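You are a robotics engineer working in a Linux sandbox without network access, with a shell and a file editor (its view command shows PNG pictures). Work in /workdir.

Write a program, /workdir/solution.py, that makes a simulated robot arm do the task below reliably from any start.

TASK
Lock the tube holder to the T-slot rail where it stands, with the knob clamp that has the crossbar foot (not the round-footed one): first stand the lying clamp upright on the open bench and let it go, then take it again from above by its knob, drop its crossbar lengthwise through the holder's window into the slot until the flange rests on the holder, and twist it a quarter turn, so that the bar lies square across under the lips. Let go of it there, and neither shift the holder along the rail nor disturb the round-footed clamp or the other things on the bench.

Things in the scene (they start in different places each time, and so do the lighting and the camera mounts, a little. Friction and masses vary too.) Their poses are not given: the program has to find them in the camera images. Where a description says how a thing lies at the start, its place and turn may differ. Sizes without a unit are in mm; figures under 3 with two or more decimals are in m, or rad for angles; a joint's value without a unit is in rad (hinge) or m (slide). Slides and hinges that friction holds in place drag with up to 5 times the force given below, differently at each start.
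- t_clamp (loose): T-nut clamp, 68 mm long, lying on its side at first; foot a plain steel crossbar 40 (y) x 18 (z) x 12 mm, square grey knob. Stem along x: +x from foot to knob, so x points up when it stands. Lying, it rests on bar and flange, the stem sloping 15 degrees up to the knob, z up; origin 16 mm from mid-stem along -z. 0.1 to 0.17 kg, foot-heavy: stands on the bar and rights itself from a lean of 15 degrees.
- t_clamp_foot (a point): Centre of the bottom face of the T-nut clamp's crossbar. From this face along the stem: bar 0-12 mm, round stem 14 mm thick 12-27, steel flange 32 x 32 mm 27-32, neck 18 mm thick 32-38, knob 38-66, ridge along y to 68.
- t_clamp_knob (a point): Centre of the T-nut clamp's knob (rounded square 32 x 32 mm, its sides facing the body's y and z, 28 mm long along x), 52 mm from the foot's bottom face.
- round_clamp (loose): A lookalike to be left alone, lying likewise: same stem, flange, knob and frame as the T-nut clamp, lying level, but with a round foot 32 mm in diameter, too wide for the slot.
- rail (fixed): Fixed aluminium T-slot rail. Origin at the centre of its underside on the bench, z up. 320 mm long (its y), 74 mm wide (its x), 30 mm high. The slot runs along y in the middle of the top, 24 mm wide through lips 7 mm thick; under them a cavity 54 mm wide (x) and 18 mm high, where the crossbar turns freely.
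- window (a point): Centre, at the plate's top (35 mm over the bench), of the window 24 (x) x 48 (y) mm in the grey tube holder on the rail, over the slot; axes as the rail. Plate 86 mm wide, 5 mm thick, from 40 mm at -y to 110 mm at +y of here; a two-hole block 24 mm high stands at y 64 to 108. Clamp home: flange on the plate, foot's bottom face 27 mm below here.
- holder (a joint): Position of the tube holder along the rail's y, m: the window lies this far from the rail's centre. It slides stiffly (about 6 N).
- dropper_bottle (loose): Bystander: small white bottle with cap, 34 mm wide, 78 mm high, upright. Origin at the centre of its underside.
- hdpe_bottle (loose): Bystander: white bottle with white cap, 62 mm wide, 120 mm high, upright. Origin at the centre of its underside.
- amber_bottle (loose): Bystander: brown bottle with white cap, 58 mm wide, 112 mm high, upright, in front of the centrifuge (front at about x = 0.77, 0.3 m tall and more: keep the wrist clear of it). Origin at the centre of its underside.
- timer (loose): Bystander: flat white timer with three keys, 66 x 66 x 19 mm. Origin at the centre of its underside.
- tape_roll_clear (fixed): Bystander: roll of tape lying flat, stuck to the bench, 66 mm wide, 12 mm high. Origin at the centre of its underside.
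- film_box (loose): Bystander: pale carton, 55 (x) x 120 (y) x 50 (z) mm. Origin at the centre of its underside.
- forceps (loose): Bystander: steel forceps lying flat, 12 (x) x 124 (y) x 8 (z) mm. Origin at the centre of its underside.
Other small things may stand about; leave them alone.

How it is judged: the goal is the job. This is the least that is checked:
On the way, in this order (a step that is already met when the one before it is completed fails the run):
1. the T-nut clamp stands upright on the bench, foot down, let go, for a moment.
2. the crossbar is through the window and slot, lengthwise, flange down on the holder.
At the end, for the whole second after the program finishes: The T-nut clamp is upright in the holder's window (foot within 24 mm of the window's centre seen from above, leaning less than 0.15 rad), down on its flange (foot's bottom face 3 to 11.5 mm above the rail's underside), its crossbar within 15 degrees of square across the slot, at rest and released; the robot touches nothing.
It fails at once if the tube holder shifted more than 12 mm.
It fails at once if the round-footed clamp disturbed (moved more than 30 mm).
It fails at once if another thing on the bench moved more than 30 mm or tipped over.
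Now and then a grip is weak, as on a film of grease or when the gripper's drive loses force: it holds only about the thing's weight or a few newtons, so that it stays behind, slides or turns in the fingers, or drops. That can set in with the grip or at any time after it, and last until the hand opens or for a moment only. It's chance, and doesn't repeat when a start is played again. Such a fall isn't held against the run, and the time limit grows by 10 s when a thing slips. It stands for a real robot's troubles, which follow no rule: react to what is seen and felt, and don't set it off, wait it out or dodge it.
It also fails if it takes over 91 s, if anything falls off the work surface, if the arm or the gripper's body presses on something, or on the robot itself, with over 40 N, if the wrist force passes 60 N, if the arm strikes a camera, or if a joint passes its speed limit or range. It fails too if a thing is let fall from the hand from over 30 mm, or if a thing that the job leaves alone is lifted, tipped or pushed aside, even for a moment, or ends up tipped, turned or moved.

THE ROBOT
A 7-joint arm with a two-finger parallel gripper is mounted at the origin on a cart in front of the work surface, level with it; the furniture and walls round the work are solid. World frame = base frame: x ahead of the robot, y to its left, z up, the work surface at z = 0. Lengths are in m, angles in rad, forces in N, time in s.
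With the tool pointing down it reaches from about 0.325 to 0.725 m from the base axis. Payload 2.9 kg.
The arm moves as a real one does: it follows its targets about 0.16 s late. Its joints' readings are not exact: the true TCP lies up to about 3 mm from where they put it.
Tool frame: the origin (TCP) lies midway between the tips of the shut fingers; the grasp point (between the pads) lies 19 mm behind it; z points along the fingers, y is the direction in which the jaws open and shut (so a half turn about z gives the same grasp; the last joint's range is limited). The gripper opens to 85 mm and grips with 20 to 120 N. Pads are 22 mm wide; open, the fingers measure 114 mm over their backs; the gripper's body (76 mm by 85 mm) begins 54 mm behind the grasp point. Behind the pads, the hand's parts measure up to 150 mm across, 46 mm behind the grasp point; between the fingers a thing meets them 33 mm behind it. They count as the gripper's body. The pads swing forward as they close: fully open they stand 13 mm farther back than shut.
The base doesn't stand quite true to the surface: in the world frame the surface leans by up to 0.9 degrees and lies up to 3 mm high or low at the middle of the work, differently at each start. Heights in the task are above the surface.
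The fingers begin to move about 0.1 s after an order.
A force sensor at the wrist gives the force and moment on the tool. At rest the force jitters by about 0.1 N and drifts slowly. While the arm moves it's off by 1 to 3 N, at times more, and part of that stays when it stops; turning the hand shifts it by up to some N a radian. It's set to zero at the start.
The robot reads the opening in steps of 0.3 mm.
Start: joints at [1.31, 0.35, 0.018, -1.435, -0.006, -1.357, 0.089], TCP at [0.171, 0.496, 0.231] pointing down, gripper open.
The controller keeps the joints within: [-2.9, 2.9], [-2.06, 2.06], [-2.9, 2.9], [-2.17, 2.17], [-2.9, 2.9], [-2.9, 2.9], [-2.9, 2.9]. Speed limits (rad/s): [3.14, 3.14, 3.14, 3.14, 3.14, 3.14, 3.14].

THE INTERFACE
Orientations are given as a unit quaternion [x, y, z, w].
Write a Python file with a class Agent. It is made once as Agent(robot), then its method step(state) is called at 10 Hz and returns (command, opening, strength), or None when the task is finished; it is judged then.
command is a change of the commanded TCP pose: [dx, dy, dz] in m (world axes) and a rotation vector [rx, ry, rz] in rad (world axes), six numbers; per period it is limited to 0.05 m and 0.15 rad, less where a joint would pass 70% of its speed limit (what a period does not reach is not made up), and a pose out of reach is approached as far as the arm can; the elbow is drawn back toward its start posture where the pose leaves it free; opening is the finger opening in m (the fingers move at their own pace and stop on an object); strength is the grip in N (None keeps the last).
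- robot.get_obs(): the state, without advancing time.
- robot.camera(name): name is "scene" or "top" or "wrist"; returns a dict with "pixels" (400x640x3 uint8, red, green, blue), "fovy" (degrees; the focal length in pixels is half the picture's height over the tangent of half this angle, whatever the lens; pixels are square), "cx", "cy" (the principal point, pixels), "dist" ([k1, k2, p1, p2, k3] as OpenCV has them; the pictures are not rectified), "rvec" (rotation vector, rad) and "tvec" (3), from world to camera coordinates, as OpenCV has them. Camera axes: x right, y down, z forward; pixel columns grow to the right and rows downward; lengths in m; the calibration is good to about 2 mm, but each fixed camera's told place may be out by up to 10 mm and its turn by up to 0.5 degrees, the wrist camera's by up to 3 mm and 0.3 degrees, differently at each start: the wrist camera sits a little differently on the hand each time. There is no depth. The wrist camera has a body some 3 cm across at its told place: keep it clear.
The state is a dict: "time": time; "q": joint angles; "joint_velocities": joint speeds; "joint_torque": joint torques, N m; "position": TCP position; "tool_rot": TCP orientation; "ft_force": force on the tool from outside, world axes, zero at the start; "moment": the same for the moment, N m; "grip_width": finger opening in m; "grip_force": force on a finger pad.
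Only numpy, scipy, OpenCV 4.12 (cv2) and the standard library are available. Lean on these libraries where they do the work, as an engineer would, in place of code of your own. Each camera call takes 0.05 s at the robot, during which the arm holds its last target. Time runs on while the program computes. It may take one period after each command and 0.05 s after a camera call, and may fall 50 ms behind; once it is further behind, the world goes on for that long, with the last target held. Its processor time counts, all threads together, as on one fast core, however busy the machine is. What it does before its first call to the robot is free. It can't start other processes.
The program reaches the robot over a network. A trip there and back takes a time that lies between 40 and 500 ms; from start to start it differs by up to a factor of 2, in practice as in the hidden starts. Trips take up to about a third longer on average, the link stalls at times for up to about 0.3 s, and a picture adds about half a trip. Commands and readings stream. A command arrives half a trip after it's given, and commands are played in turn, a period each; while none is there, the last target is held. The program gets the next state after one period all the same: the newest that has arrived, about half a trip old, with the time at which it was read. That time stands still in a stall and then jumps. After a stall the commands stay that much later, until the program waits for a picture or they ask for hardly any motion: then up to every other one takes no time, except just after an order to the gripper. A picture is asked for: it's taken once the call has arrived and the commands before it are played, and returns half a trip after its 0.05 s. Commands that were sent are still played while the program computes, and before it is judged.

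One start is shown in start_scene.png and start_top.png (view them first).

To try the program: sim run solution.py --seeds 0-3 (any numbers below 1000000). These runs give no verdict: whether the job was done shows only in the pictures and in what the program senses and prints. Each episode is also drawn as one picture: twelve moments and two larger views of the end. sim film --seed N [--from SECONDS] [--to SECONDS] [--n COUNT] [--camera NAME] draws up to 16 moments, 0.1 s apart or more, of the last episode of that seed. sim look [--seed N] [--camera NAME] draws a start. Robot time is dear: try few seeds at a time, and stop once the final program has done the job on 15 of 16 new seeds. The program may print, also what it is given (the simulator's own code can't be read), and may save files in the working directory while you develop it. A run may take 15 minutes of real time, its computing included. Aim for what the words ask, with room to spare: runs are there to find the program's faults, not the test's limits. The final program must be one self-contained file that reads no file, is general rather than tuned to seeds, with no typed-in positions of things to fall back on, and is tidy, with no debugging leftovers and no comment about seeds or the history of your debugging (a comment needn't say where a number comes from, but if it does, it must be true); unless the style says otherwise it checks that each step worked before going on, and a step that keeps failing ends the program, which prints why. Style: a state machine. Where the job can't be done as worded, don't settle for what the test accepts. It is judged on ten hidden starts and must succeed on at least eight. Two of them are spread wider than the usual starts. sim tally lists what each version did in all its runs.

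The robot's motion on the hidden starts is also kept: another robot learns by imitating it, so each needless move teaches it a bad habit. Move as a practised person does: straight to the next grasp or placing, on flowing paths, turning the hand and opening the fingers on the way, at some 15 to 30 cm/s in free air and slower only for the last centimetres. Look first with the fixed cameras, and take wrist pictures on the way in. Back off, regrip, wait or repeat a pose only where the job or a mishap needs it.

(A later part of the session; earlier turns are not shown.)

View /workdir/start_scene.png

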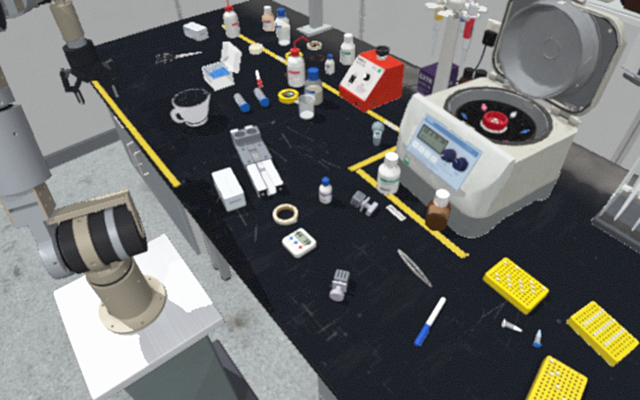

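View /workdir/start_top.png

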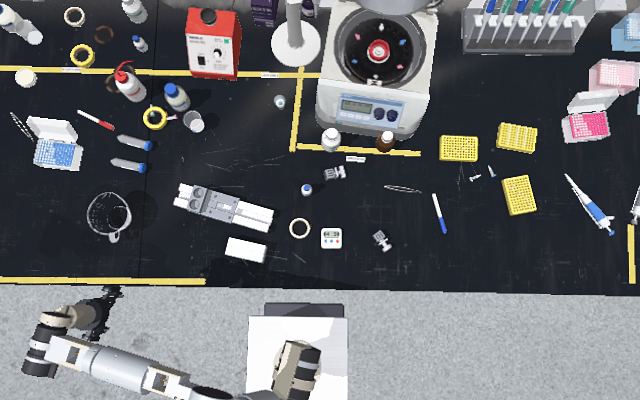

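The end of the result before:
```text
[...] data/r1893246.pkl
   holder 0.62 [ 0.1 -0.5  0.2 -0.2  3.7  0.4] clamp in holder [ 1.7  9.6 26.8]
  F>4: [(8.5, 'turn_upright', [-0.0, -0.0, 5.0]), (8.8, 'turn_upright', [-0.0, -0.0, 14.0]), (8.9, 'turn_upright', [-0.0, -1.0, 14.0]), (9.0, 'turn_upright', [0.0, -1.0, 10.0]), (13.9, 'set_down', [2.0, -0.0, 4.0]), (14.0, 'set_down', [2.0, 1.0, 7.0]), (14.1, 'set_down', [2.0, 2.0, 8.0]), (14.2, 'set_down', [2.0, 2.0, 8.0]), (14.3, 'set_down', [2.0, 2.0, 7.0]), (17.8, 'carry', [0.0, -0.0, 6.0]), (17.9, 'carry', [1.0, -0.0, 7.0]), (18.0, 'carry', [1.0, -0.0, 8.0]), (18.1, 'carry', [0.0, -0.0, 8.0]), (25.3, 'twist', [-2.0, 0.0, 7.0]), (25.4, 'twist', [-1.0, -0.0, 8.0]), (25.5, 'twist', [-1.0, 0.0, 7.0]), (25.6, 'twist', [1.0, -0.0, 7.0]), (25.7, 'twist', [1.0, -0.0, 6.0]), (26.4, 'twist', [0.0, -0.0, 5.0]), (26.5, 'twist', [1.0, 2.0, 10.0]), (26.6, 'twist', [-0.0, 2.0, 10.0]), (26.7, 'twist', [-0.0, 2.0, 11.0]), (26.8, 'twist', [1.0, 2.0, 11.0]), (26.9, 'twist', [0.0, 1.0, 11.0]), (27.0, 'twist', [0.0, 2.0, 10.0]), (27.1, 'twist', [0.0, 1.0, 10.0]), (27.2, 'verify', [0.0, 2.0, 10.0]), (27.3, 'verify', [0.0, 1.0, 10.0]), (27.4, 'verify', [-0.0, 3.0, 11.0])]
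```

```bash
cd /workdir && cat dev/p3_agent.py && cat dev/p4_log.py dev/p5_fault.py
```

```bash
cd /workdir && sim film --seed 13 --from 21.6 --to 23.2 --camera wrist; sim tally
```

```text


# -------------------------------------------------------------------- state machine

GRIP = 50.0
TOUCH_FORCE, BUMP_FORCE = 2.2, 20.0
SEEN = 0.5              # share of a model's edges that must be found
MAX_VISITS = 5          # of any one state


class Failure(Exception):
    """The job can't go on."""


class Mishap(Exception):
    """A step went wrong; the clamp has to be looked for again."""


class Agent:
    """Each state is a generator that yields one command a period and returns the next state.

    survey > approach > pick > turn_upright > set_down > regrasp > carry > insert > twist > verify.
    A mishap leads to recover, which finds the clamp and goes on from how it lies.
    """

    def __init__(self, robot):
        self.robot = robot
        self.state = None
        self.target = kinematics(START_JOINTS)[0]       # commanded tool pose
        self.opening = 0.085
        self.mount = self.correction = None             # wrist camera on the hand; told to true
        self.rail = self.holder = self.obstacles = None
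        self.candidates = None                          # unconfirmed poses of the clamp
        self.confirmed = False
        self.clamp = None                               # its pose when last seen
        self.held = None                                # its pose in the tool frame, while held
        self.grasp_settings = None
        self.bench = 0.0
        self.has_stood = False
        self.trouble = None
        self.machine = self.run()

    def step(self, state):
        self.state = state
        return next(self.machine, None)

    def run(self):
        state, visits = self.survey, Counter()
        while state is not None:
            name = state.__name__
            visits[name] += 1
            try:
                if visits[name] > MAX_VISITS:
                    raise Failure(f"tried {MAX_VISITS} times, last trouble: {self.trouble}")
                state = yield from state()
            except Mishap as mishap:
                self.note(str(mishap))
                state = self.recover
            except Failure as failure:
                print(f"Giving up in {name}: {failure}")
                return

    def note(self, trouble):
        self.trouble = trouble
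        print(f"{self.state['time']:.1f} s: {trouble}")

    # States

    def survey(self):
        """Find everything with the fixed cameras, and the wrist camera's true mount."""
        top, scene, wrist = (View(self.robot.camera(name)) for name in ("top", "scene", "wrist"))
        self.calibrate(wrist)
        found = find_holder(top, scene)
        poses = find_clamps(top, scene, found[1]) if found else []
        if not poses:
            self.note(f"the fixed cameras don't show the {'clamp' if found else 'holder'}")
            yield from self.wait(1)
            return self.survey
        self.rail, self.holder = found
        known = [(RAIL, self.rail), (HOLDER, self.holder)] + find_bottles(top, scene)
        self.candidates = ((pose, Obstacles(top, scene, known, pose)) for pose in poses)
        return self.approach

    def approach(self):
        """Go to where the lying clamp can be taken, and check it with the wrist camera."""
        if not self.confirmed:
            self.clamp, self.obstacles = next(self.candidates, (None, None))
            if self.clamp is None:
                raise Failure("found no T-nut clamp that the hand can get at")
        plan = plan_pick(self.obstacles, self.state["q"], self.target, self.clamp, self.holder, self.bench)
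        if plan is None:
            self.note("no room to take the clamp without touching something else")
            return self.approach
        path, self.grasp_settings = plan
        self.opening = PICK_OPENING
        yield from self.follow(path)
        expected, clamp = self.clamp, self.measure_lying(self.look())
        if clamp is None and self.confirmed:
            raise Mishap("the clamp is not where it was")
        if clamp is None:
            self.note("that is not the T-nut clamp")
            return self.approach
        if not self.confirmed:
            self.confirmed, self.bench = True, clamp[2, 3] - LYING[2, 3]
            self.obstacles.offset = apply(clamp, MIDDLE) - apply(expected, MIDDLE)
            self.rail, self.holder = shift(*self.obstacles.offset) @ [self.rail, self.holder]
        self.clamp = clamp
        return self.pick if clamp[:3, 2] @ expected[:3, 2] > np.cos(rad(15)) else self.approach

    def pick(self):
        before, after = side_grasp(self.clamp, *self.grasp_settings)
        grasp = self.clamp @ before
        yield from self.follow(route([self.target, grasp @ shift(z=-0.04), grasp @ shift(z=-0.01), grasp],
                                     [0.12, 0.15, 0.06], blend=3))
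        yield from self.close(inv(after))
        return self.turn_upright

    def turn_upright(self):
        """Bring the clamp upright over a free spot, and see how it sits in the fingers."""
        lift = np.clip(0.06 - self.clamp[2, 3], 0.03 * self.over_rail(self.clamp), 0.035)
        path = plan_stand(self.obstacles, self.state["q"], self.target, self.held, self.holder,
                          self.bench, lift)
        if path is None:
            raise Failure("no free spot to stand the clamp on")
        yield from self.follow(path)
        self.measure_held(self.look())
        if lean(self.clamp) > rad(12):
            self.note("the clamp has turned in the fingers")
            return self.turn_upright
        return self.set_down

    def set_down(self):
        standing = upright(self.clamp)
        standing[2, 3] = self.bench + FOOT
        goal = standing @ inv(self.held)
        path = np.r_[route([self.target, shift(z=0.004) @ goal], 0.06, blend=2), creep(goal, 0.004, -0.01)]
        if (yield from self.feel(path)):
            self.bench = (self.target @ self.held)[2, 3] - FOOT
        else:
            self.note("felt no bench under the clamp; it may have slid in the fingers")
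        yield from self.release()
        yield from self.follow(swing_upright(self.target, self.clamp))
        return self.regrasp

    def regrasp(self):
        """From just above the knob: check that the clamp stands, then take it."""
        view = self.look()
        on_bench = not self.over_rail(self.clamp)
        tip = 0.008 if on_bench else 0.05
        score, clamp = locate(view, T_CLAMP if on_bench else CLAMP_HEAD, turned(self.clamp, rad(span(8, 8))),
                              patch(0.014, 0.001), [0.02, 0.02, 0.002, tip, tip, 1], on_bench)
        if score < (SEEN if on_bench else 0.8 * SEEN):
            raise Mishap("the clamp does not stand here")
        self.clamp = clamp
        self.has_stood |= on_bench
        grasps = [upright(clamp) @ turn(z=quarter * np.pi / 2) @ FROM_ABOVE for quarter in range(4)]
        grasp = max(grasps, key=lambda pose: pose[:3, 0] @ self.target[:3, 0])
        yield from self.follow(route([self.target, shift(z=0.03) @ grasp, grasp], 0.1, blend=3))
        yield from self.close(inv(grasp) @ clamp)
        if self.has_stood and self.seated(clamp):
            return self.twist
        if not on_bench:
            yield from self.follow(route([self.target, shift(z=0.035) @ self.target], 0.05))
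        return self.carry if self.has_stood else self.turn_upright

    def carry(self):
        path = plan_carry(self.obstacles, self.state["q"], self.target, self.held, self.holder)
        if path is None:
            raise Failure("the window is out of reach")
        yield from self.follow(path)
        return self.insert

    def insert(self):
        """Measure clamp and window in one picture, then lower the clamp until its flange rests."""
        yield from self.wait(1)
        view = self.look()
        self.measure_held(view)
        view.ignore(T_CLAMP.solids(view.pose @ inv(self.mount) @ self.held))
        self.measure_holder(view)
        flips = [self.holder @ shift(z=FOOT) @ turn(z=flip) @ inv(self.held) for flip in (0, np.pi)]
        entry = max(flips, key=lambda pose: pose[:3, 1] @ self.target[:3, 1])
        if lean(self.clamp) > rad(10):
            self.note("the clamp has turned in the fingers")
            yield from self.follow(route([self.target, shift(z=WINDOW_HOVER) @ entry]))
            return self.insert
        seat = shift(*-SEAT_DEPTH * self.holder[:3, 2]) @ entry
        touched = yield from self.feel(np.r_[
            route([self.target, shift(z=0.014) @ entry, shift(z=0.003) @ entry], [0.1, 0.04], blend=3),
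            creep(entry, 0.003, -0.005),
            route([shift(z=-0.005) @ entry, shift(z=0.003) @ seat], 0.04, blend=2),
            creep(seat, 0.003, -0.006)])
        if touched and self.target[2, 3] > seat[2, 3] + 0.006:
            self.note("the crossbar caught on the window's edge")
            yield from self.follow(route([self.target, shift(z=WINDOW_HOVER) @ entry], 0.08))
            yield from self.come_to_rest()
            return self.insert
        if not touched:
            self.note("felt no holder under the flange; the clamp may have slid in the fingers")
            return self.verify
        return self.twist

    def twist(self):
        """Turn the crossbar square, with the load taken off the flange so that it doesn't drag."""
        path = plan_twist(self.obstacles, self.state["q"], self.target, self.target @ self.held, self.holder)
        if path is None:
            raise Failure("the wrist can't make the quarter turn")
        yield from self.follow(self.unloaded([self.target, self.target, *path]))
        return self.verify

    def verify(self):
        """Let go, rise clear of the knob and check that the clamp is home and square."""
        yield from self.release()
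        yield from self.follow(swing_upright(self.target, self.clamp))
        view = self.look()
        home = upright(self.clamp)
        home[2, 3] = self.holder[2, 3] + FOOT - SEAT_DEPTH
        score, self.clamp = locate(view, CLAMP_HEAD, turned(home, rad(np.arange(-90, 90, 10))),
                                   patch(0.008, 0.001), [0.02, 0.02, 0.01, 0.02, 0.02, 1], on_dark=False)
        if score < 0.8 * SEEN or not self.seated(self.clamp):
            raise Mishap("the clamp is not down in the window")
        askew = abs(wrap(heading(self.clamp[:3, 1]) - heading(self.holder[:3, 0]), np.pi))
        if askew > rad(7):
            self.note(f"the crossbar is {np.degrees(askew):.0f} degrees from square")
            return self.regrasp
        print(f"Locked: the crossbar is {np.degrees(askew):.1f} degrees from square")
        return None

    def recover(self):
        """Look down from above where the clamp was last, and go on from how it lies."""
        held, self.held = self.held, None
        yield from self.come_to_rest()
        if held is not None and self.state["grip_width"] > 0.01:
            yield from self.put_down()
        self.opening = PICK_OPENING
        bearing = heading(self.clamp[:3, 3])
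        yaw = np.clip(coordinates(self.target)[3], bearing - 2.3, bearing + 2.3)
        for aside in ((0, 0), (-0.14, 0), (0.14, 0), (0, 0.18), (0, -0.18)):
            place = (shift(*self.clamp[:3, 3]) @ turn(z=yaw) @ shift(*aside))[:2, 3]
            place *= np.clip(norm(place), 0.38, 0.66) / norm(place)
            above = shift(*place, 0.16) @ turn(z=yaw) @ DOWN
            lift = np.clip(above[2, 3] - self.target[2, 3], 0, 0.06)
            yield from self.follow(transfer(self.obstacles, self.target, above,
                                            hand_spheres(self.opening), lift, drop=0))
            clamp = self.find_fallen(self.look())
            if clamp is not None:
                break
        else:
            raise Failure("can't find the clamp")
        self.clamp, self.confirmed = clamp, True
        if lean(clamp) > rad(35):
            return self.approach
        path = plan_from_above(self.obstacles, self.state["q"], self.target, clamp)
        if path is None:
            raise Failure("no room to take the clamp from above")
        self.opening = RELEASE_OPENING
        yield from self.follow(path)
        return self.regrasp

    # Moving and feeling

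    def command(self, pose):
        change, self.target = difference(pose, self.target), pose
        return change, self.opening, GRIP

    def wait(self, periods):
        for _ in range(periods):
            yield self.command(self.target)

    def tool(self):
        """The tool's pose as last read."""
        return shift(*self.state["position"]) @ turn(*Rotation.from_quat(self.state["tool_rot"]).as_rotvec())

    def come_to_rest(self):
        """Let the arm stop, and take its pose as the target if it has not kept up."""
        yield from self.wait(4)
        for _ in range(10):
            if norm(difference(self.tool(), self.target)[:3]) < 0.004:
                return
            yield from self.wait(1)
        self.target = self.tool()

    def check_grip(self):
        if self.held is not None:
            if self.state["grip_width"] < KNOB - 0.008:
                raise Mishap("the clamp slipped out of the fingers")
            self.clamp = self.tool() @ self.held

    def follow(self, path, guarded=True):
        """Move through free air; back off at an unexpected push."""
        limit = BUMP_FORCE + norm(self.state["ft_force"])
        for pose in path:
            yield self.command(pose)
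            self.check_grip()
            if guarded and norm(self.state["ft_force"]) > limit:
                yield from self.follow(route([self.target, self.tool()], blend=1), guarded=False)
                raise Mishap("bumped into something")

    def feel(self, path):
        """Move down a path until the load touches, and rest it there; tells whether it did."""
        forces = deque([self.state["ft_force"][2]] * 5, maxlen=9)
        for pose in [*path, *[path[-1]] * 5]:
            yield self.command(pose)
            self.check_grip()
            forces.append(self.state["ft_force"][2])
            limit, time = np.median(forces) + TOUCH_FORCE, self.state["time"]
            if forces[-1] > limit:
                resting = shift(z=self.state["position"][2] - pose[2, 3]) @ pose
                while self.state["time"] < time + PERIOD / 2:
                    yield self.command(resting)
                if self.state["ft_force"][2] > limit:
                    return True
        return False

    def unloaded(self, path):
        """The path raised a little: more at first, as joint friction keeps the load pressed down."""
        pressed = True
        for period, pose in enumerate(path):
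            pressed &= period < 8 and self.state["ft_force"][2] > 1.5
            yield shift(z=0.005 if pressed else 0.001) @ pose
        yield path[-1]

    def close(self, held):
        """Shut the fingers and check that they stopped on the knob."""
        yield from self.wait(1)
        self.opening, width = 0.0, 1.0
        for _ in range(20):
            yield from self.wait(1)
            before, width = width, self.state["grip_width"]
            if self.state["grip_force"] > 15 or width < KNOB or before == width < KNOB + 0.002:
                break
        if not KNOB - 0.004 < width < KNOB + 0.008:
            yield from self.release()
            raise Mishap(f"the fingers stopped at {width / MM:.0f} mm, not on the knob")
        self.held = held

    def release(self):
        if self.held is not None:
            self.clamp, self.held = self.target @ self.held, None
        self.opening = RELEASE_OPENING
        free = np.clip(self.state["grip_width"] + 0.003, KNOB + 0.002, KNOB + 0.012)
        for _ in range(20):
            yield from self.wait(1)
            if self.state["grip_width"] > free:
                return
        raise Failure("the fingers don't open")

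    def put_down(self):
        """Lower a clamp that hangs in the fingers in an unknown way, and let it go."""
        below = self.state["position"] * [1, 1, 0] + patch(0.04, 0.005)
        floor = self.obstacles.height(below).max()
        base = shift(z=floor - self.target[2, 3]) @ self.target
        start = min(self.target[2, 3] - floor, 0.065)
        self.held = None
        yield from self.feel(np.r_[route([self.target, shift(z=start) @ base], 0.1), creep(base, start, 0.02)])
        yield from self.release()

    # Seeing

    def calibrate(self, view):
        """Find the wrist camera's true place on the hand from the open finger pads."""
        view.pose = told = inv(self.tool()) @ view.pose
        score, pads = locate(view, PADS, [shift(z=z) for z in span(0.003, 0.0015)], patch(0.005, 0.0005),
                             [0.003] * 3 + [1e-4] * 3, on_dark=False, reaches=(3, 2, 2))
        self.mount = inv(pads) @ told if score > SEEN and norm(pads[:3, 3]) < 0.005 else told
        self.correction = inv(told) @ self.mount

    def look(self):
        view = View(self.robot.camera("wrist"))
        view.pose = view.pose @ self.correction
        self.state = self.robot.get_obs()
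        self.check_grip()
        return view

    def measure_lying(self, view):
        """Pose of the lying clamp near where it is expected; None if no T-nut clamp is there."""
        on_bench = not self.over_rail(self.clamp)
        tip = 0.05 if self.confirmed else 0.008
        slack = [0.03, 0.03, 0.003, tip, tip, 1]
        for angles, places in ((span(16, 8), patch(0.033, 0.0015)), (span(180, 10), patch(0.06, 0.002))):
            score, clamp = locate(view, T_CLAMP, turned(self.clamp, rad(angles)), places, slack, on_bench)
            if score > (SEEN if on_bench else 0.8 * SEEN) and score > self.as_round(view, clamp):
                return clamp
        return None

    def as_round(self, view, clamp):
        """How well the round-footed clamp would explain the edges about a pose."""
        guess = shift(*clamp[:2, 3], self.bench) @ turn(z=heading(clamp[:3, 2])) @ LYING_LEVEL
        return locate(view, ROUND_CLAMP, turned(guess, rad(span(8, 8))), patch(0.012, 0.0015),
                      [0.03, 0.03, 0.003, 0.008, 0.008, 1])[0]

    def measure_held(self, view):
        """Update the clamp's pose in the fingers, where it can slide and swing between the pads."""
        tool = view.pose @ inv(self.mount)
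        knob, fits = shift(*self.held[:3, 3]), []
        askew = max(self.state["grip_width"] / KNOB - 0.97, 0) * 1.3    # wider jaws: the knob isn't square
        skews = (0, -askew, askew) if askew > 0.05 else (0,)
        slack = [0.01, 0.001, 0.01, 0.012 + askew, 0.5, 0.012 + askew]
        for swing, slide in ((8, 0.005), (104, 0.021)):
            guesses = [tool @ knob @ turn(z=skew) @ turn(y=angle) @ inv(knob) @ self.held
                       for angle in rad(span(swing, 8)) for skew in skews]
            offsets = grid(span(slide, 0.001), [0], span(slide, 0.001)) @ tool[:3, :3].T
            fits.append(locate(view, T_CLAMP, guesses, offsets, slack, on_dark=False, keep=4, frame=tool))
            if fits[-1][0] > 1.25 * SEEN:
                break
        score, clamp = best_first(fits)[0]
        if score < 0.6 * SEEN:
            raise Mishap("can't see the clamp in the fingers")
        self.held = inv(tool) @ clamp
        self.clamp = self.target @ self.held

    def measure_holder(self, view):
        score, holder = locate(view, HOLDER, turned(self.holder, rad(span(2, 2))), patch(0.02, 0.001),
                               [0.02, 0.02, 0.006, 0.006, 0.006, 0.1], on_dark=False,
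                               reaches=(8, 6, 4, 3, 2, 2))
        if score < 0.5 * SEEN:
            raise Failure("can't see the holder under the hand")
        self.rail, self.holder = holder @ inv(self.holder) @ self.rail, holder

    def find_fallen(self, view):
        """Search a picture outward from the clamp's last place, in all the ways it can lie."""
        places = self.clamp[:3, 3] * [1, 1, 0] + patch(0.25, 0.05)
        places = places[np.argsort(norm(places - self.clamp[:3, 3], axis=1))]
        pixels = view.project(places + 0.03 * UP)
        busy = cv2.blur((norm(view.gradient, axis=2) > 6).astype(np.float32), (90, 90))
        around, slack = rad(np.arange(0, 360, 10)), [0.03, 0.03, 0.006, 0.05, 0.05, 1]
        best = (0.8 * SEEN, None)
        for place, pixel in zip(places, pixels.astype(int)):
            if not view.inside(pixel) or busy[pixel[1], pixel[0]] < 0.03:
                continue
            at = shift(*place + self.bench * UP)
            floors = [at, shift(z=PLATE_TOP - 0.003) @ at] if self.over_rail(at, 0.025) else [at]
            guesses = [pose for floor in floors for rest in (LYING, ON_BAR_END, STANDING)
                       for pose in turned(floor @ rest, around[:18] if rest is STANDING else around)]
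            score, clamp = locate(view, T_CLAMP, guesses, patch(0.028, 0.002), slack, len(floors) == 1, keep=5)
            if len(floors) > 1:
                guesses = turned(shift(z=0.008) @ at @ STANDING, around[:18])
                share, head = locate(view, CLAMP_HEAD, guesses, patch(0.028, 0.002), slack, False)
                if 0.9 * share > score and abs((inv(self.rail) @ head)[0, 3]) < 0.015:
                    score, clamp = 0.9 * share, head
            if score > best[0] and score > self.as_round(view, clamp):
                best = score, clamp
            if best[0] > 1.25 * SEEN:
                break
        return best[1]

    def over_rail(self, pose, margin=0.0):
        x, y = np.abs((inv(self.rail) @ pose)[:2, 3]) - margin
        return bool(x < 0.045 and y < 0.165)

    def seated(self, clamp):
        """Is the clamp upright in the window with its flange on the plate?"""
        foot = apply(inv(self.holder) @ clamp, [0, 0, -FOOT])
        across = abs(clamp[:3, 1] @ self.holder[:3, 0]) > 0.5       # only possible under the lips
        low = foot[2] + SEAT_DEPTH < (0.012 if across else 0.004)
        return norm(foot[:2]) < 0.018 and low and lean(clamp) < 0.1


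import pickle as _pk, time as _time, traceback as _tb, sys as _sys
np.set_printoptions(precision=1, suppress=True, linewidth=170)
_L = dict(log=[], pics=[], fits=[]); _locate = locate
def _desc(p): return f"{p[:3,3]*1e3} lean {np.degrees(lean(p)):.1f} bar {np.degrees(heading(p[:3,1])):.1f}"
def locate(view, model, *a, **k):
    r = _locate(view, model, *a, **k); who = _sys._getframe(1).f_code.co_name
    name = [n for n in ("T_CLAMP", "ROUND_CLAMP", "CLAMP_HEAD", "HOLDER", "PADS") if globals()[n] is model][0]
    _L["fits"].append((len(_L["pics"]) - 1, who, name, r[0], r[1], view.pose.copy()))
    if who not in ("find_fallen", "find_holder", "calibrate") and _sys._getframe(2).f_code.co_name != "find_fallen": print(f"    {who} {name} {r[0]:.2f} {_desc(r[1])}")
    return r
class _Robot:
    def __init__(s, r): s.r = r
    def get_obs(s): return s.r.get_obs()
    def camera(s, n):
        c = s.r.camera(n); _L["pics"].append(dict(c, name=n, obs=s.r.get_obs())); return c
_Base = Agent
class Agent(_Base):
    def __init__(s, r): super().__init__(_Robot(r)); s._last = None
    def measure_held(s, v):
        h = s.held; super().measure_held(v); d = difference(s.held, h)
        print("    held change", d[:3] * 1e3, np.degrees(d[3:]), "at", s.held[:3, 3] * 1e3)
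    def feel(s, path):
        r = yield from super().feel(path)
        if s.held is not None: print("    felt", r, "foot", apply(s.target @ s.held, [0, 0, -FOOT]) * 1e3, f"bench {s.bench*1e3:.1f} seat {s.holder[2,3]*1e3-27:.1f}")
        return r
    def step(s, st):
        try: o = super().step(st)
        except Exception: _tb.print_exc(file=_sys.stdout); o = None
        f = s.machine.gi_frame; n = f.f_locals.get("name") if f else "end"
        if n != s._last: print(f"{st['time']:.1f} {n}", np.degrees(s.grasp_settings) if n == "approach" else ""); s._last = n
        _L["log"].append((st, s.target.copy(), n, s.opening))
        if o is None or st["time"] > 85:
            fn = f"/workdir/data/r{int(_time.time()*100)%10**7}.pkl"; _L["mount"] = s.mount; _L["corr"] = s.correction
            _pk.dump(_L, open(fn, "wb")); print(fn); return None
        return o

_Logged = Agent
class Agent(_Logged):
    """FAULTS: (state, periods into it, duration, opening), applied one after the other."""
    _n = 0; _left = 0; _st = None
    def step(s, st):
        o = super().step(st)
        if o is None: return o
        s._n = s._n + 1 if s._last == s._st else 0; s._st = s._last
        if FAULTS and FAULTS[0][0] == s._st and FAULTS[0][1] == s._n and not s._left:
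            _, _, s._left, s._o = FAULTS.pop(0); print("  FAULT", round(st["time"], 1))
            s._n = 1000
        if s._left: s._left -= 1; return o[0], s._o, o[2]
        return o
```

```text
picture: /workdir/pics/part_10_13.png
version 1, dev/explore.py: 1 runs, on seeds 0; peak wrist force 2 N, highest fall 0 mm, largest shift of a thing to be left alone 0 mm
version 2, dev/explore2.py: 1 runs, on seeds 1; peak wrist force 20 N, highest fall 0 mm, largest shift of a thing to be left alone 0 mm
version 3, dev/logged.py: 4 runs, on seeds 0,2,15,33; peak wrist force 17 N, highest fall 0 mm, largest shift of a thing to be left alone 7 mm
version 4, dev/logged.py: 4 runs, on seeds 15,21,32-33; peak wrist force 23 N, highest fall 0 mm, largest shift of a thing to be left alone 0 mm
version 5, dev/faulty.py: 1 runs, on seeds 1; peak wrist force 13 N, highest fall 20 mm, largest shift of a thing to be left alone 0 mm
version 6, dev/faulty.py: 1 runs, on seeds 4; peak wrist force 15 N, highest fall 58 mm, largest shift of a thing to be left alone 1 mm
version 7, dev/logged.py: 1 runs, on seeds 33; peak wrist force 15 N, highest fall 0 mm, largest shift of a thing to be left alone 2 mm
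version 8, dev/logged.py: 3 runs, on seeds 13,23,33; peak wrist force 16 N, highest fall 0 mm, largest shift of a thing to be left alone 0 mm
The program as it stands hasn't run.
```

View /workdir/pics/part_10_13.png

```bash
cd /workdir && cat dev/p2_plan.py; ls -lt data | head
```

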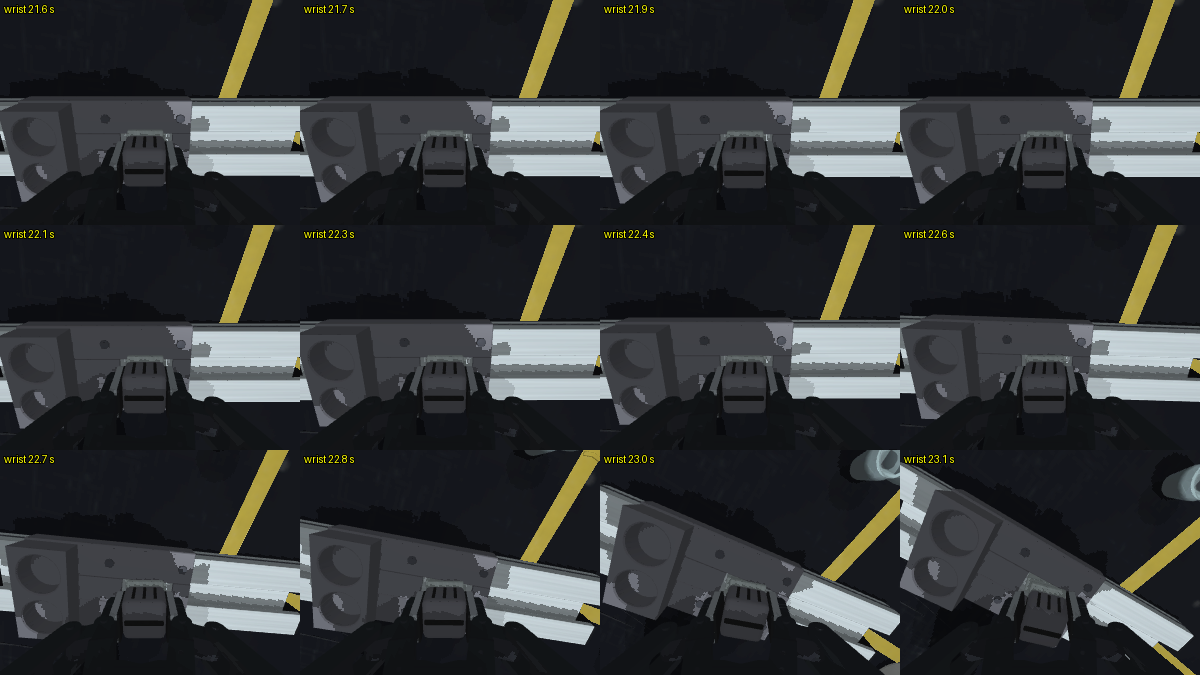

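```text


# -------------------------------------------------------------------- arm and hand

PERIOD = 0.1
START_JOINTS = np.array([1.31, 0.35, 0.018, -1.435, -0.006, -1.357, 0.089])
# Short of the joints' stops, a stretched elbow, and a straight or folded wrist.
JOINT_LOW = np.array([-2.8, -2.0, -2.8, -2.12, -2.8, -2.15, -2.8])
JOINT_HIGH = np.array([2.8, 2.0, 2.8, -0.35, 2.8, -0.25, 2.8])
JOINT_AXES = np.array([[0, 0, 1], [0, 1, 0], [0, 0, 1], [0, -1, 0],
                       [0, 0, 1], [0, -1, 0], [0, 0, 1]], float)
LINKS = np.array([[0, 0.0656, 0.2278], [0, 0, 0.4238], [0, -0.057, 0], [0, 0, 0.3854],
                  [0, -0.0526, 0], [0, 0, 0.3128], [0, 0, 0]])      # each after its joint
ELBOW_PULL = 0.05 * np.array([0, 1, 1, 1, 1, 1, 0])     # toward the start posture, per period
FOREARM_ROOM = 0.08     # round its axis
DOWN = turn(x=np.pi)


def kinematics(joints):
    """TCP pose, Jacobian, and a point on each joint's axis."""
    rotation, place, axes, places = np.eye(3), np.zeros(3), [], []
    for angle, axis, link in zip(joints, JOINT_AXES, LINKS):
        axes.append(rotation @ axis)
        places.append(place)
        rotation = rotation @ cv2.Rodrigues(axis * angle)[0]
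        place = place + rotation @ link
    pose = shift(*place)
    pose[:3, :3] = rotation * [-1, -1, 1]
    return pose, np.c_[np.cross(axes, place - np.array(places)), axes].T, places


def difference(goal, pose):
    """Shift and rotation vector, in world axes, that take a pose to the goal."""
    return np.r_[goal[:3, 3] - pose[:3, 3], cv2.Rodrigues(goal[:3, :3] @ pose[:3, :3].T)[0][:, 0]]


def rehearse(obstacles, joints, path):
    """Joints after following a path as the controller would.

    None if that strains a joint or brings the forearm near something or as low as a glass.
    """
    low, high = np.minimum(JOINT_LOW, joints - 0.04), np.maximum(JOINT_HIGH, joints + 0.04)
    forearm = []
    for goal in path:
        before = joints
        for pull in (ELBOW_PULL * (START_JOINTS - joints), np.zeros(7)):
            pose, jacobian, places = kinematics(joints)
            error = difference(goal, pose) - jacobian @ pull
            joints = joints + pull + jacobian.T @ np.linalg.solve(
                jacobian @ jacobian.T + 1e-5 * np.eye(6), error)
        if ((joints < low) | (joints > high) | (np.abs(joints - before) > 0.2)).any():
            return None
        forearm.append(np.linspace(places[3], places[4], 9)[:7])
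    forearm = np.array(forearm)
    room = min(obstacles.distance(forearm).min(), forearm[:, :6, 2].min() - Obstacles.GLASS)
    return joints if room > FOREARM_ROOM else None


def hand_spheres(opening, held=None):
    """Spheres (x, y, z, radius) in the tool frame round the hand, wrist, camera and load."""
    y = opening / 2 / MM
    finger = [(0, y + 2, -14, 11), (0, y + 5, -34, 13), (0, y + 17, -54, 17),
              (0, y / 2 + 36, -76, 17), (0, 54, -100, 18), (0, 20, -75, 22)]
    spheres = finger + [(x, -y, z, r) for x, y, z, r in finger]
    spheres += [(0, 0, z, 45) for z in (-112, -145, -180, -220, -260)]
    spheres += [(0, 0, -313, 78), (82, 6, -143, 22), (52, 3, -150, 22)]
    spheres = np.array(spheres, float) * MM
    if held is None:
        return spheres
    load = apply(held, [[0, 0, -0.008], [0, -0.011, -0.044], [0, 0.011, -0.044]])
    return np.vstack([spheres, np.c_[load, [0.024, 0.014, 0.014]]])


# ------------------------------------------------------------------------ obstacles

class Obstacles:
    """Distance field of the things on the bench, built from the fixed cameras."""

    CELL = 0.006
    ORIGIN = np.array([0.2, -0.75, 0.0])
    SHAPE = (110, 250, 32)
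    GLASS = 0.16            # height assumed for a glass
    BACK_ROW = 0.765        # what stands beyond this x, like the centrifuge, is too tall to pass over

    def __init__(self, top, scene, known, clamp):
        """known: (model, pose) of the things recognised; clamp: pose of the one to be moved."""
        self.offset = np.zeros(3)       # true place less the top camera's
        cells = self.ORIGIN + self.CELL * grid(range(self.SHAPE[0]), range(self.SHAPE[1]), [0])
        cells = cells.reshape(*self.SHAPE[:2], 3)
        solids = [solid for model, pose in known for solid in model.solids(pose)]
        explained = [np.vstack([solid, solid * [1, 1, 0]]) for solid in solids] + T_CLAMP.solids(clamp)
        above, aside = (cv2.morphologyEx(view.foreground(), cv2.MORPH_CLOSE, np.ones((5, 5)))
                        & ~view.cover(explained, 3) for view in (top, scene))
        aside = cv2.dilate(aside, np.ones((3, 3)))

        to_clamp = norm((cells - apply(clamp, MIDDLE))[..., :2], axis=-1)
        blobs, _ = ndimage.label(top.shows(above, cells + 0.008 * UP) & (to_clamp > 0.05))
        scratches = np.flatnonzero(np.bincount(blobs.ravel()) < 5)
        others = ~np.isin(blobs, [0, *scratches, *blobs[0]])        # the first row is on the floor
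        tall = ndimage.binary_opening(others, np.ones((3, 3))) & (cells[..., 0] > self.BACK_ROW)
        tall[-1] = True
        self.to_back_row = ndimage.distance_transform_edt(~tall, sampling=self.CELL)

        # A thing not recognised is as high as both cameras allow. A wide one counts as high
        # anyway: it may be a glass, which the scene camera sees through.
        self.heights = np.zeros(self.SHAPE[:2])
        wide = ndimage.binary_dilation(others, np.ones((3, 3))) & (to_clamp > 0.15)
        wide = (wide & (cells[..., 0] < self.BACK_ROW)).astype(np.uint8)
        for z in np.arange(0.008, 0.15, 0.008):
            self.heights[others] = z
            points = cells[others] + (z + 0.008) * UP
            others[others.nonzero()] = top.shows(above, points) & scene.shows(aside, points)
        for contour in cv2.findContours(wide, cv2.RETR_EXTERNAL, cv2.CHAIN_APPROX_SIMPLE)[0]:
            if min(cv2.minAreaRect(contour)[1]) * self.CELL > 0.092:
                cv2.fillConvexPoly(self.heights, cv2.convexHull(contour), self.GLASS)
        for solid in solids:
            sides = ConvexHull(solid[:, :2]).equations
            inside = (cells[..., :2] @ sides[:, :2].T + sides[:, 2]).max(-1) < self.CELL / 3
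            self.heights[inside] = np.maximum(self.heights[inside], solid[:, 2].max())
        free = self.CELL * np.maximum(np.arange(self.SHAPE[2]) - 0.5, 0) >= self.heights[..., None]
        self.field = ndimage.distance_transform_edt(free, sampling=self.CELL)

    def height(self, points):
        index = ((points - self.offset - self.ORIGIN) / self.CELL).T
        return ndimage.map_coordinates(self.heights, index[:2], order=0, mode="nearest")

    def distance(self, points):
        index = np.moveaxis((points - self.offset - self.ORIGIN) / self.CELL, -1, 0)
        things = ndimage.map_coordinates(self.field, index, order=1, mode="nearest")
        over = self.CELL * np.maximum(index[2] + 1 - self.SHAPE[2], 0)     # above the grid
        headroom = self.CELL * (self.SHAPE[2] - 1) - self.GLASS
        things = np.sqrt(things ** 2 + 2 * over * headroom + over ** 2)
        return np.minimum(things, ndimage.map_coordinates(self.to_back_row, index[:2], order=1, mode="nearest"))

    def gaps(self, poses, spheres):
        """Gap between each sphere and anything else, for each tool pose."""
        centres = spheres[:, :3] @ np.swapaxes(poses[..., :3, :3], -1, -2) + poses[..., None, :3, 3]
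        bench = np.where(spheres[:, 2] < -0.06, centres[..., 2] - self.offset[2], np.inf)
        return np.minimum(self.distance(centres), bench) - spheres[:, 3]

    def clearance(self, poses, spheres):
        return self.gaps(poses, spheres).min(-1)


# ------------------------------------------------------------------------- planning

SPEED, TURN_SPEED = 0.3, 1.3
CREEP = 0.006           # speed where a touch is expected
PICK_OPENING, RELEASE_OPENING = 0.048, 0.054
ROOM = 0.025            # clearance that is worth no further detour
STAND_HOVER = 0.018     # foot above the bench for the last look before it is set down
WINDOW_HOVER = 0.03     # foot above the plate for the last look before it goes in
FROM_ABOVE = DOWN @ shift(z=0.012)      # tool in the clamp's frame
OVER_KNOB = 0.042       # tool above that grasp, the finger tips clear of the knob


def coordinates(pose):
    """Position, yaw, tilt and roll; the yaw is counted as the last joint can turn."""
    yaw, tilt, roll = Rotation.from_matrix((pose @ DOWN)[:3, :3]).as_euler("ZYX")
    bearing = heading(pose[:3, 3])
    return np.r_[pose[:3, 3], bearing + wrap(yaw - bearing), tilt, roll]


def travel_time(change, speed=SPEED):
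    return np.hypot(norm(change[..., :3], axis=-1) / speed, norm(change[..., 3:], axis=-1) / TURN_SPEED)


def route(waypoints, speeds=SPEED, blend=4):
    """One pose per period through the waypoints, ends and corners eased over `blend` periods."""
    points = np.array([coordinates(w) if w.ndim == 2 else w for w in waypoints])
    times = np.r_[0, np.cumsum(travel_time(np.diff(points, axis=0), np.array(speeds)) + 1e-6)]
    count = int(np.ceil(times[-1] / PERIOD))
    ticks = np.arange(2 - blend, count + blend) * times[-1] / count
    kernel = np.hanning(blend + 2)[1:-1]
    points = np.array([np.convolve(np.interp(ticks, times, column), kernel / kernel.sum(), "valid")
                       for column in points.T]).T
    poses = np.tile(np.eye(4), (len(points), 1, 1))
    poses[:, :3, :3] = Rotation.from_euler("ZYX", points[:, 3:]).as_matrix()
    poses[:, :3, 3] = points[:, :3]
    return poses @ DOWN


def creep(pose, start, end):
    """Slow vertical path between two heights relative to a pose."""
    heights = np.linspace(start, end, max(round((start - end) / (CREEP * PERIOD)), 1) + 1)
    return np.array([shift(z=z) @ pose for z in heights[1:]])


def transfer(obstacles, start, goal, spheres, lift=0.0, drop=0.015, room=ROOM):
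    """The lowest arch from start to goal that clears the things in between."""
    a, b = coordinates(start), coordinates(goal)
    ends = obstacles.gaps(np.array([start, goal]), spheres)
    # The way across is straight, bent round the arm's base as far as is needed.
    across = np.linspace(a, b, 9)
    radii, bearings = np.linspace([norm(a[:2]), heading(a)], [norm(b[:2]), heading(b)], 9).T
    direct = norm(across[:, :2], axis=1)
    bend = np.clip((np.minimum(radii, 0.42) - direct) / (radii - direct + 1e-4), 0, 1).max()
    across[:, :2] += bend * (np.c_[radii * np.cos(bearings), radii * np.sin(bearings)] - across[:, :2])
    options = []
    for height in np.arange(0.06, 0.25, 0.02):
        across[:, 2] = np.linspace(max(a[2] + lift, height), max(b[2] + drop, height), 9)
        path = route([a, *across, b], [0.2] + [SPEED] * 8 + [0.15], blend=5)
        wanted = np.minimum(*(end - 0.003 + 0.3 * norm(path[:, :2, 3] - point[:2], axis=1)[:, None]
                              for end, point in zip(ends, (a, b))))
        lack = norm(np.maximum(np.minimum(wanted, room) - obstacles.gaps(path, spheres), 0).max(0))
        if lack < 0.002:
            return path
        options.append((-lack - 0.04 * height, path))
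    return best_first(options)[0][1]


def crowding(clearance, room=ROOM):
    """Cost, in seconds of detour, of passing things with so little clearance."""
    return 6 * np.maximum(1 - clearance / room, 0) ** 2 + 600 * np.maximum(0.01 - clearance, 0)


def reachable(poses):
    """Quick test of tool poses against the limits in rehearse, taking the elbow as straight up."""
    shoulder, upper, fore = LINKS[0, 2] * UP, LINKS[1, 2], LINKS[3, 2]
    wrist = poses[..., :3, 3] - LINKS[5, 2] * poses[..., :3, 2]
    stretch = norm(wrist - shoulder, axis=-1)
    at_wrist = np.arccos(np.clip((stretch ** 2 + fore ** 2 - upper ** 2) / (2 * stretch * fore), -1, 1))
    dip, bearing = at_wrist - np.arcsin((wrist - shoulder)[..., 2] / stretch), heading(wrist)
    forearm = np.stack([np.cos(dip) * np.cos(bearing), np.cos(dip) * np.sin(bearing), -np.sin(dip)], -1)
    bend = -np.arccos((forearm * poses[..., :3, 2]).sum(-1))
    high = wrist[..., 2] + 3 / 8 * fore * np.sin(dip) > Obstacles.GLASS + FOREARM_ROOM + 0.005
    return (stretch > 0.397) & (stretch < 0.79) & (bend > JOINT_LOW[5]) & (bend < JOINT_HIGH[5]) & high


def side_grasp(clamp, slant, flip, skew, roll):
    """Tool pose in a lying clamp's frame: jaws level on the knob, `slant` from the stem.

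    In a tight place the jaws come in a little skewed or rolled, and square the knob as they
    close. Gives the pose before and after they have closed.
    """
    quarters = [turn(z=k * np.pi / 2) for k in range(4)]
    side = min(quarters, key=lambda quarter: (clamp @ quarter)[2, 0])
    knob_height = -(T_CLAMP.face_points @ clamp[2, :3]).min()
    depth = min(knob_height - 0.011, 0.012) - 0.02 * abs(roll)
    aimed = side @ turn(y=-slant) @ turn(z=flip) @ DOWN
    return turn(*skew * clamp[2, :3]) @ aimed @ turn(x=roll) @ shift(z=depth), aimed @ shift(z=depth)


def plan_stand(obstacles, joints, tool, held, holder, bench, lift=0.035, choices=5, least=0.004):
    """Path that brings the held clamp upright over a free spot; None if there is none."""
    here, spheres = coordinates(tool), hand_spheres(RELEASE_OPENING)
    spots = (tool @ held)[:3, 3] * [1, 1, 0] + patch(0.32, 0.02)
    space = obstacles.distance(spots)
    radii = norm(spots, axis=1)
    usable = (space > 0.04) & (radii > 0.4) & (radii < 0.68) & (spots[:, 0] > 0.36)
    spots, space = spots[usable], space[usable]
    uprights = turned(upright(tool @ held), rad(np.arange(0, 360, 15)))
    hands = np.array([shift(*(bench + FOOT) * UP - pose[:3, 3]) @ pose @ inv(held) for pose in uprights])
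    poses = np.tile(hands, (len(spots), 1, 1, 1))
    poses[..., :3, 3] += spots[:, None]
    there = np.tile([coordinates(hand) for hand in hands], (len(spots), 1, 1))
    there[..., :3] = poses[..., :3, 3]
    there[..., 3] = heading(there) + wrap(there[..., 3] - heading(there))
    onward = np.hypot(norm(spots - holder[:3, 3], axis=1)[:, None] / SPEED,
                      (there[..., 3] - wrap(heading(holder[:3, 0]), np.pi)) / TURN_SPEED)
    cost = travel_time(there - here) + 0.7 * onward + crowding(space, 0.08)[:, None]
    usable = reachable(poses)
    order = np.argsort(cost[usable])[:2500]
    poses, cost = poses[usable][order], cost[usable][order]
    clearance = obstacles.clearance(poses, spheres)
    cost += crowding(clearance, 0.035)
    cost[clearance < least] = np.inf
    options = []
    for _ in range(24):
        if len(options) == choices or not np.isfinite(cost).any():
            break
        pose, estimate = poses[cost.argmin()], cost.min()
        alike = (norm(poses[:, :3, 3] - pose[:3, 3], axis=1) < 0.07) & (poses[:, :3, 1] @ pose[:3, 1] > 0.95)
        cost[alike] = np.inf
        swing = swing_upright(pose, pose @ held)
        tightest = obstacles.clearance(np.r_[swing, [shift(z=-OVER_KNOB) @ swing[-1]]], spheres).min()
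        if tightest < least:
            continue
        laden = hand_spheres(KNOB, held)
        path = transfer(obstacles, tool, shift(z=STAND_HOVER) @ pose, laden, lift, 0.01)
        if rehearse(obstacles, joints, [*path, *[pose] * 12, *swing]) is not None:
            detour = len(path) * PERIOD - travel_time(coordinates(pose) - here)
            risk = crowding(tightest) + crowding(obstacles.clearance(path, laden).min())
            options.append((-estimate - detour - risk, path))
    return best_first(options)[0][1] if options else None


def lean(clamp):
    return np.arccos(np.clip(clamp[2, 2], -1, 1))


def upright(clamp):
    """The clamp's pose turned the shortest way, about its knob, until the stem is vertical."""
    pose = clamp.copy()
    pose[:3, :3] = Rotation.align_vectors(UP, clamp[:3, 2])[0].as_matrix() @ clamp[:3, :3]
    return pose


def swing_upright(tool, clamp):
    """Path of the open hand from a slanted grasp, round the standing clamp's knob, to above it."""
    goal = shift(*clamp[:3, 3] + OVER_KNOB * UP) @ turn(z=coordinates(tool)[3]) @ FROM_ABOVE
    return route([tool, goal])


def plan_pick(obstacles, joints, tool, clamp, holder, bench):
    """Choose the grasp on a lying clamp; gives (path to look at it, grasp settings) or None."""
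    here, spheres, options = coordinates(tool), hand_spheres(PICK_OPENING), []
    backs = np.array([shift(z=-back) for back in np.arange(8) * 0.02])
    choices = itertools.product(rad(np.arange(35, 76, 5)), (0, np.pi), rad(span(12, 12)), rad(span(6, 3)))
    for settings in choices:
        slant, _, skew, roll = settings
        line = clamp @ side_grasp(clamp, *settings)[0] @ backs
        gaps = obstacles.gaps(line, spheres)
        clearance = gaps.min(1)
        # The look is taken from where the fixed cameras' error can do no harm.
        look = 3 + np.minimum(gaps[3:], 0.03).sum(1).argmax()
        tightest = clearance[:look + 1].min()
        if reachable(line[[0, look]]).all() and tightest > 0:
            cost = (0.5 * travel_time(coordinates(line[look]) - here) + crowding(tightest)
                    + crowding(clearance[look]) + 1.5 * (slant - rad(48)) ** 2 + 3 * abs(skew) + 12 * abs(roll))
            options.append((-cost, settings, line[look], line[0]))
    refused = Counter()
    for _, settings, look, grasp in best_first(options):
        if refused[settings[:2]] == 2:
            continue
        path = transfer(obstacles, tool, look, spheres, room=0.04)
        there = rehearse(obstacles, joints, [*path, *route([look, grasp], 0.08), *[grasp] * 5])
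        held = inv(side_grasp(clamp, *settings)[1])
        if there is not None and plan_stand(obstacles, there, grasp, held, holder, bench,
                                            choices=1, least=0.009) is not None:
            return path, settings
        refused[settings[:2]] += 1
    return None


def plan_from_above(obstacles, joints, tool, clamp):
    """Path to just above a standing clamp's knob, jaws square to it; None if there is none."""
    here, spheres, options = coordinates(tool), hand_spheres(RELEASE_OPENING), []
    for quarter in range(4):
        grasp = upright(clamp) @ turn(z=quarter * np.pi / 2) @ FROM_ABOVE
        clearance = obstacles.clearance(grasp, spheres)
        if clearance > 0:
            options.append((-travel_time(coordinates(grasp) - here) - crowding(clearance), grasp))
    for _, grasp in best_first(options):
        path = transfer(obstacles, tool, shift(z=OVER_KNOB) @ grasp, spheres, drop=0)
        if rehearse(obstacles, joints, path) is not None:
            return path
    return None


def plan_carry(obstacles, joints, tool, held, holder):
    """Path that brings the held clamp over the window, crossbar lengthwise; None if there is none."""
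    goals = [holder @ shift(z=WINDOW_HOVER + FOOT) @ turn(z=flip) @ inv(held) for flip in (0, np.pi)]
    lift = np.clip(goals[0][2, 3] - tool[2, 3], 0, 0.06 if gap(tool, holder) < 0.2 else 0.03)
    for goal in sorted(goals, key=lambda goal: abs(coordinates(goal)[3])):
        path = transfer(obstacles, tool, goal, hand_spheres(KNOB, held), lift, drop=0)
        if rehearse(obstacles, joints, path) is not None:
            return path
    return None


def plan_twist(obstacles, joints, tool, clamp, holder):
    """Path that turns the clamp about its stem until the bar is square across the slot."""
    short = wrap(heading(holder[:3, 0]) - heading(clamp[:3, 1]), np.pi)
    axis = shift(*clamp[:3, 3] - holder[:3, 3]) @ holder
    options = []
    for angle in (short, short - np.copysign(np.pi, short)):
        path = route([axis @ turn(z=part) @ inv(axis) @ tool for part in np.linspace(0, angle, 7)])
        if abs(angle) < rad(120) and rehearse(obstacles, joints, path) is not None:
            clearance = obstacles.clearance(path, hand_spheres(RELEASE_OPENING))
            options.append((-abs(angle) - crowding(clearance).mean() - 0.2 * abs(joints[6] - angle), path))
    return best_first(options)[0][1] if options else None
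total 103380
-rw-r--r-- 1 agent agent  6330204 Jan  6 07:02 r1893246.pkl
-rw-r--r-- 1 agent agent  6315300 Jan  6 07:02 r1892802.pkl
drwxr-xr-x 2 agent agent     4096 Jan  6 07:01 old
-rw-r--r-- 1 agent agent 73748717 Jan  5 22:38 looks.pkl
-rw-r--r-- 1 agent agent  8592376 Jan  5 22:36 ex1.pkl
-rw-r--r-- 1 agent agent 10859554 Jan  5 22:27 ex0.pkl
```

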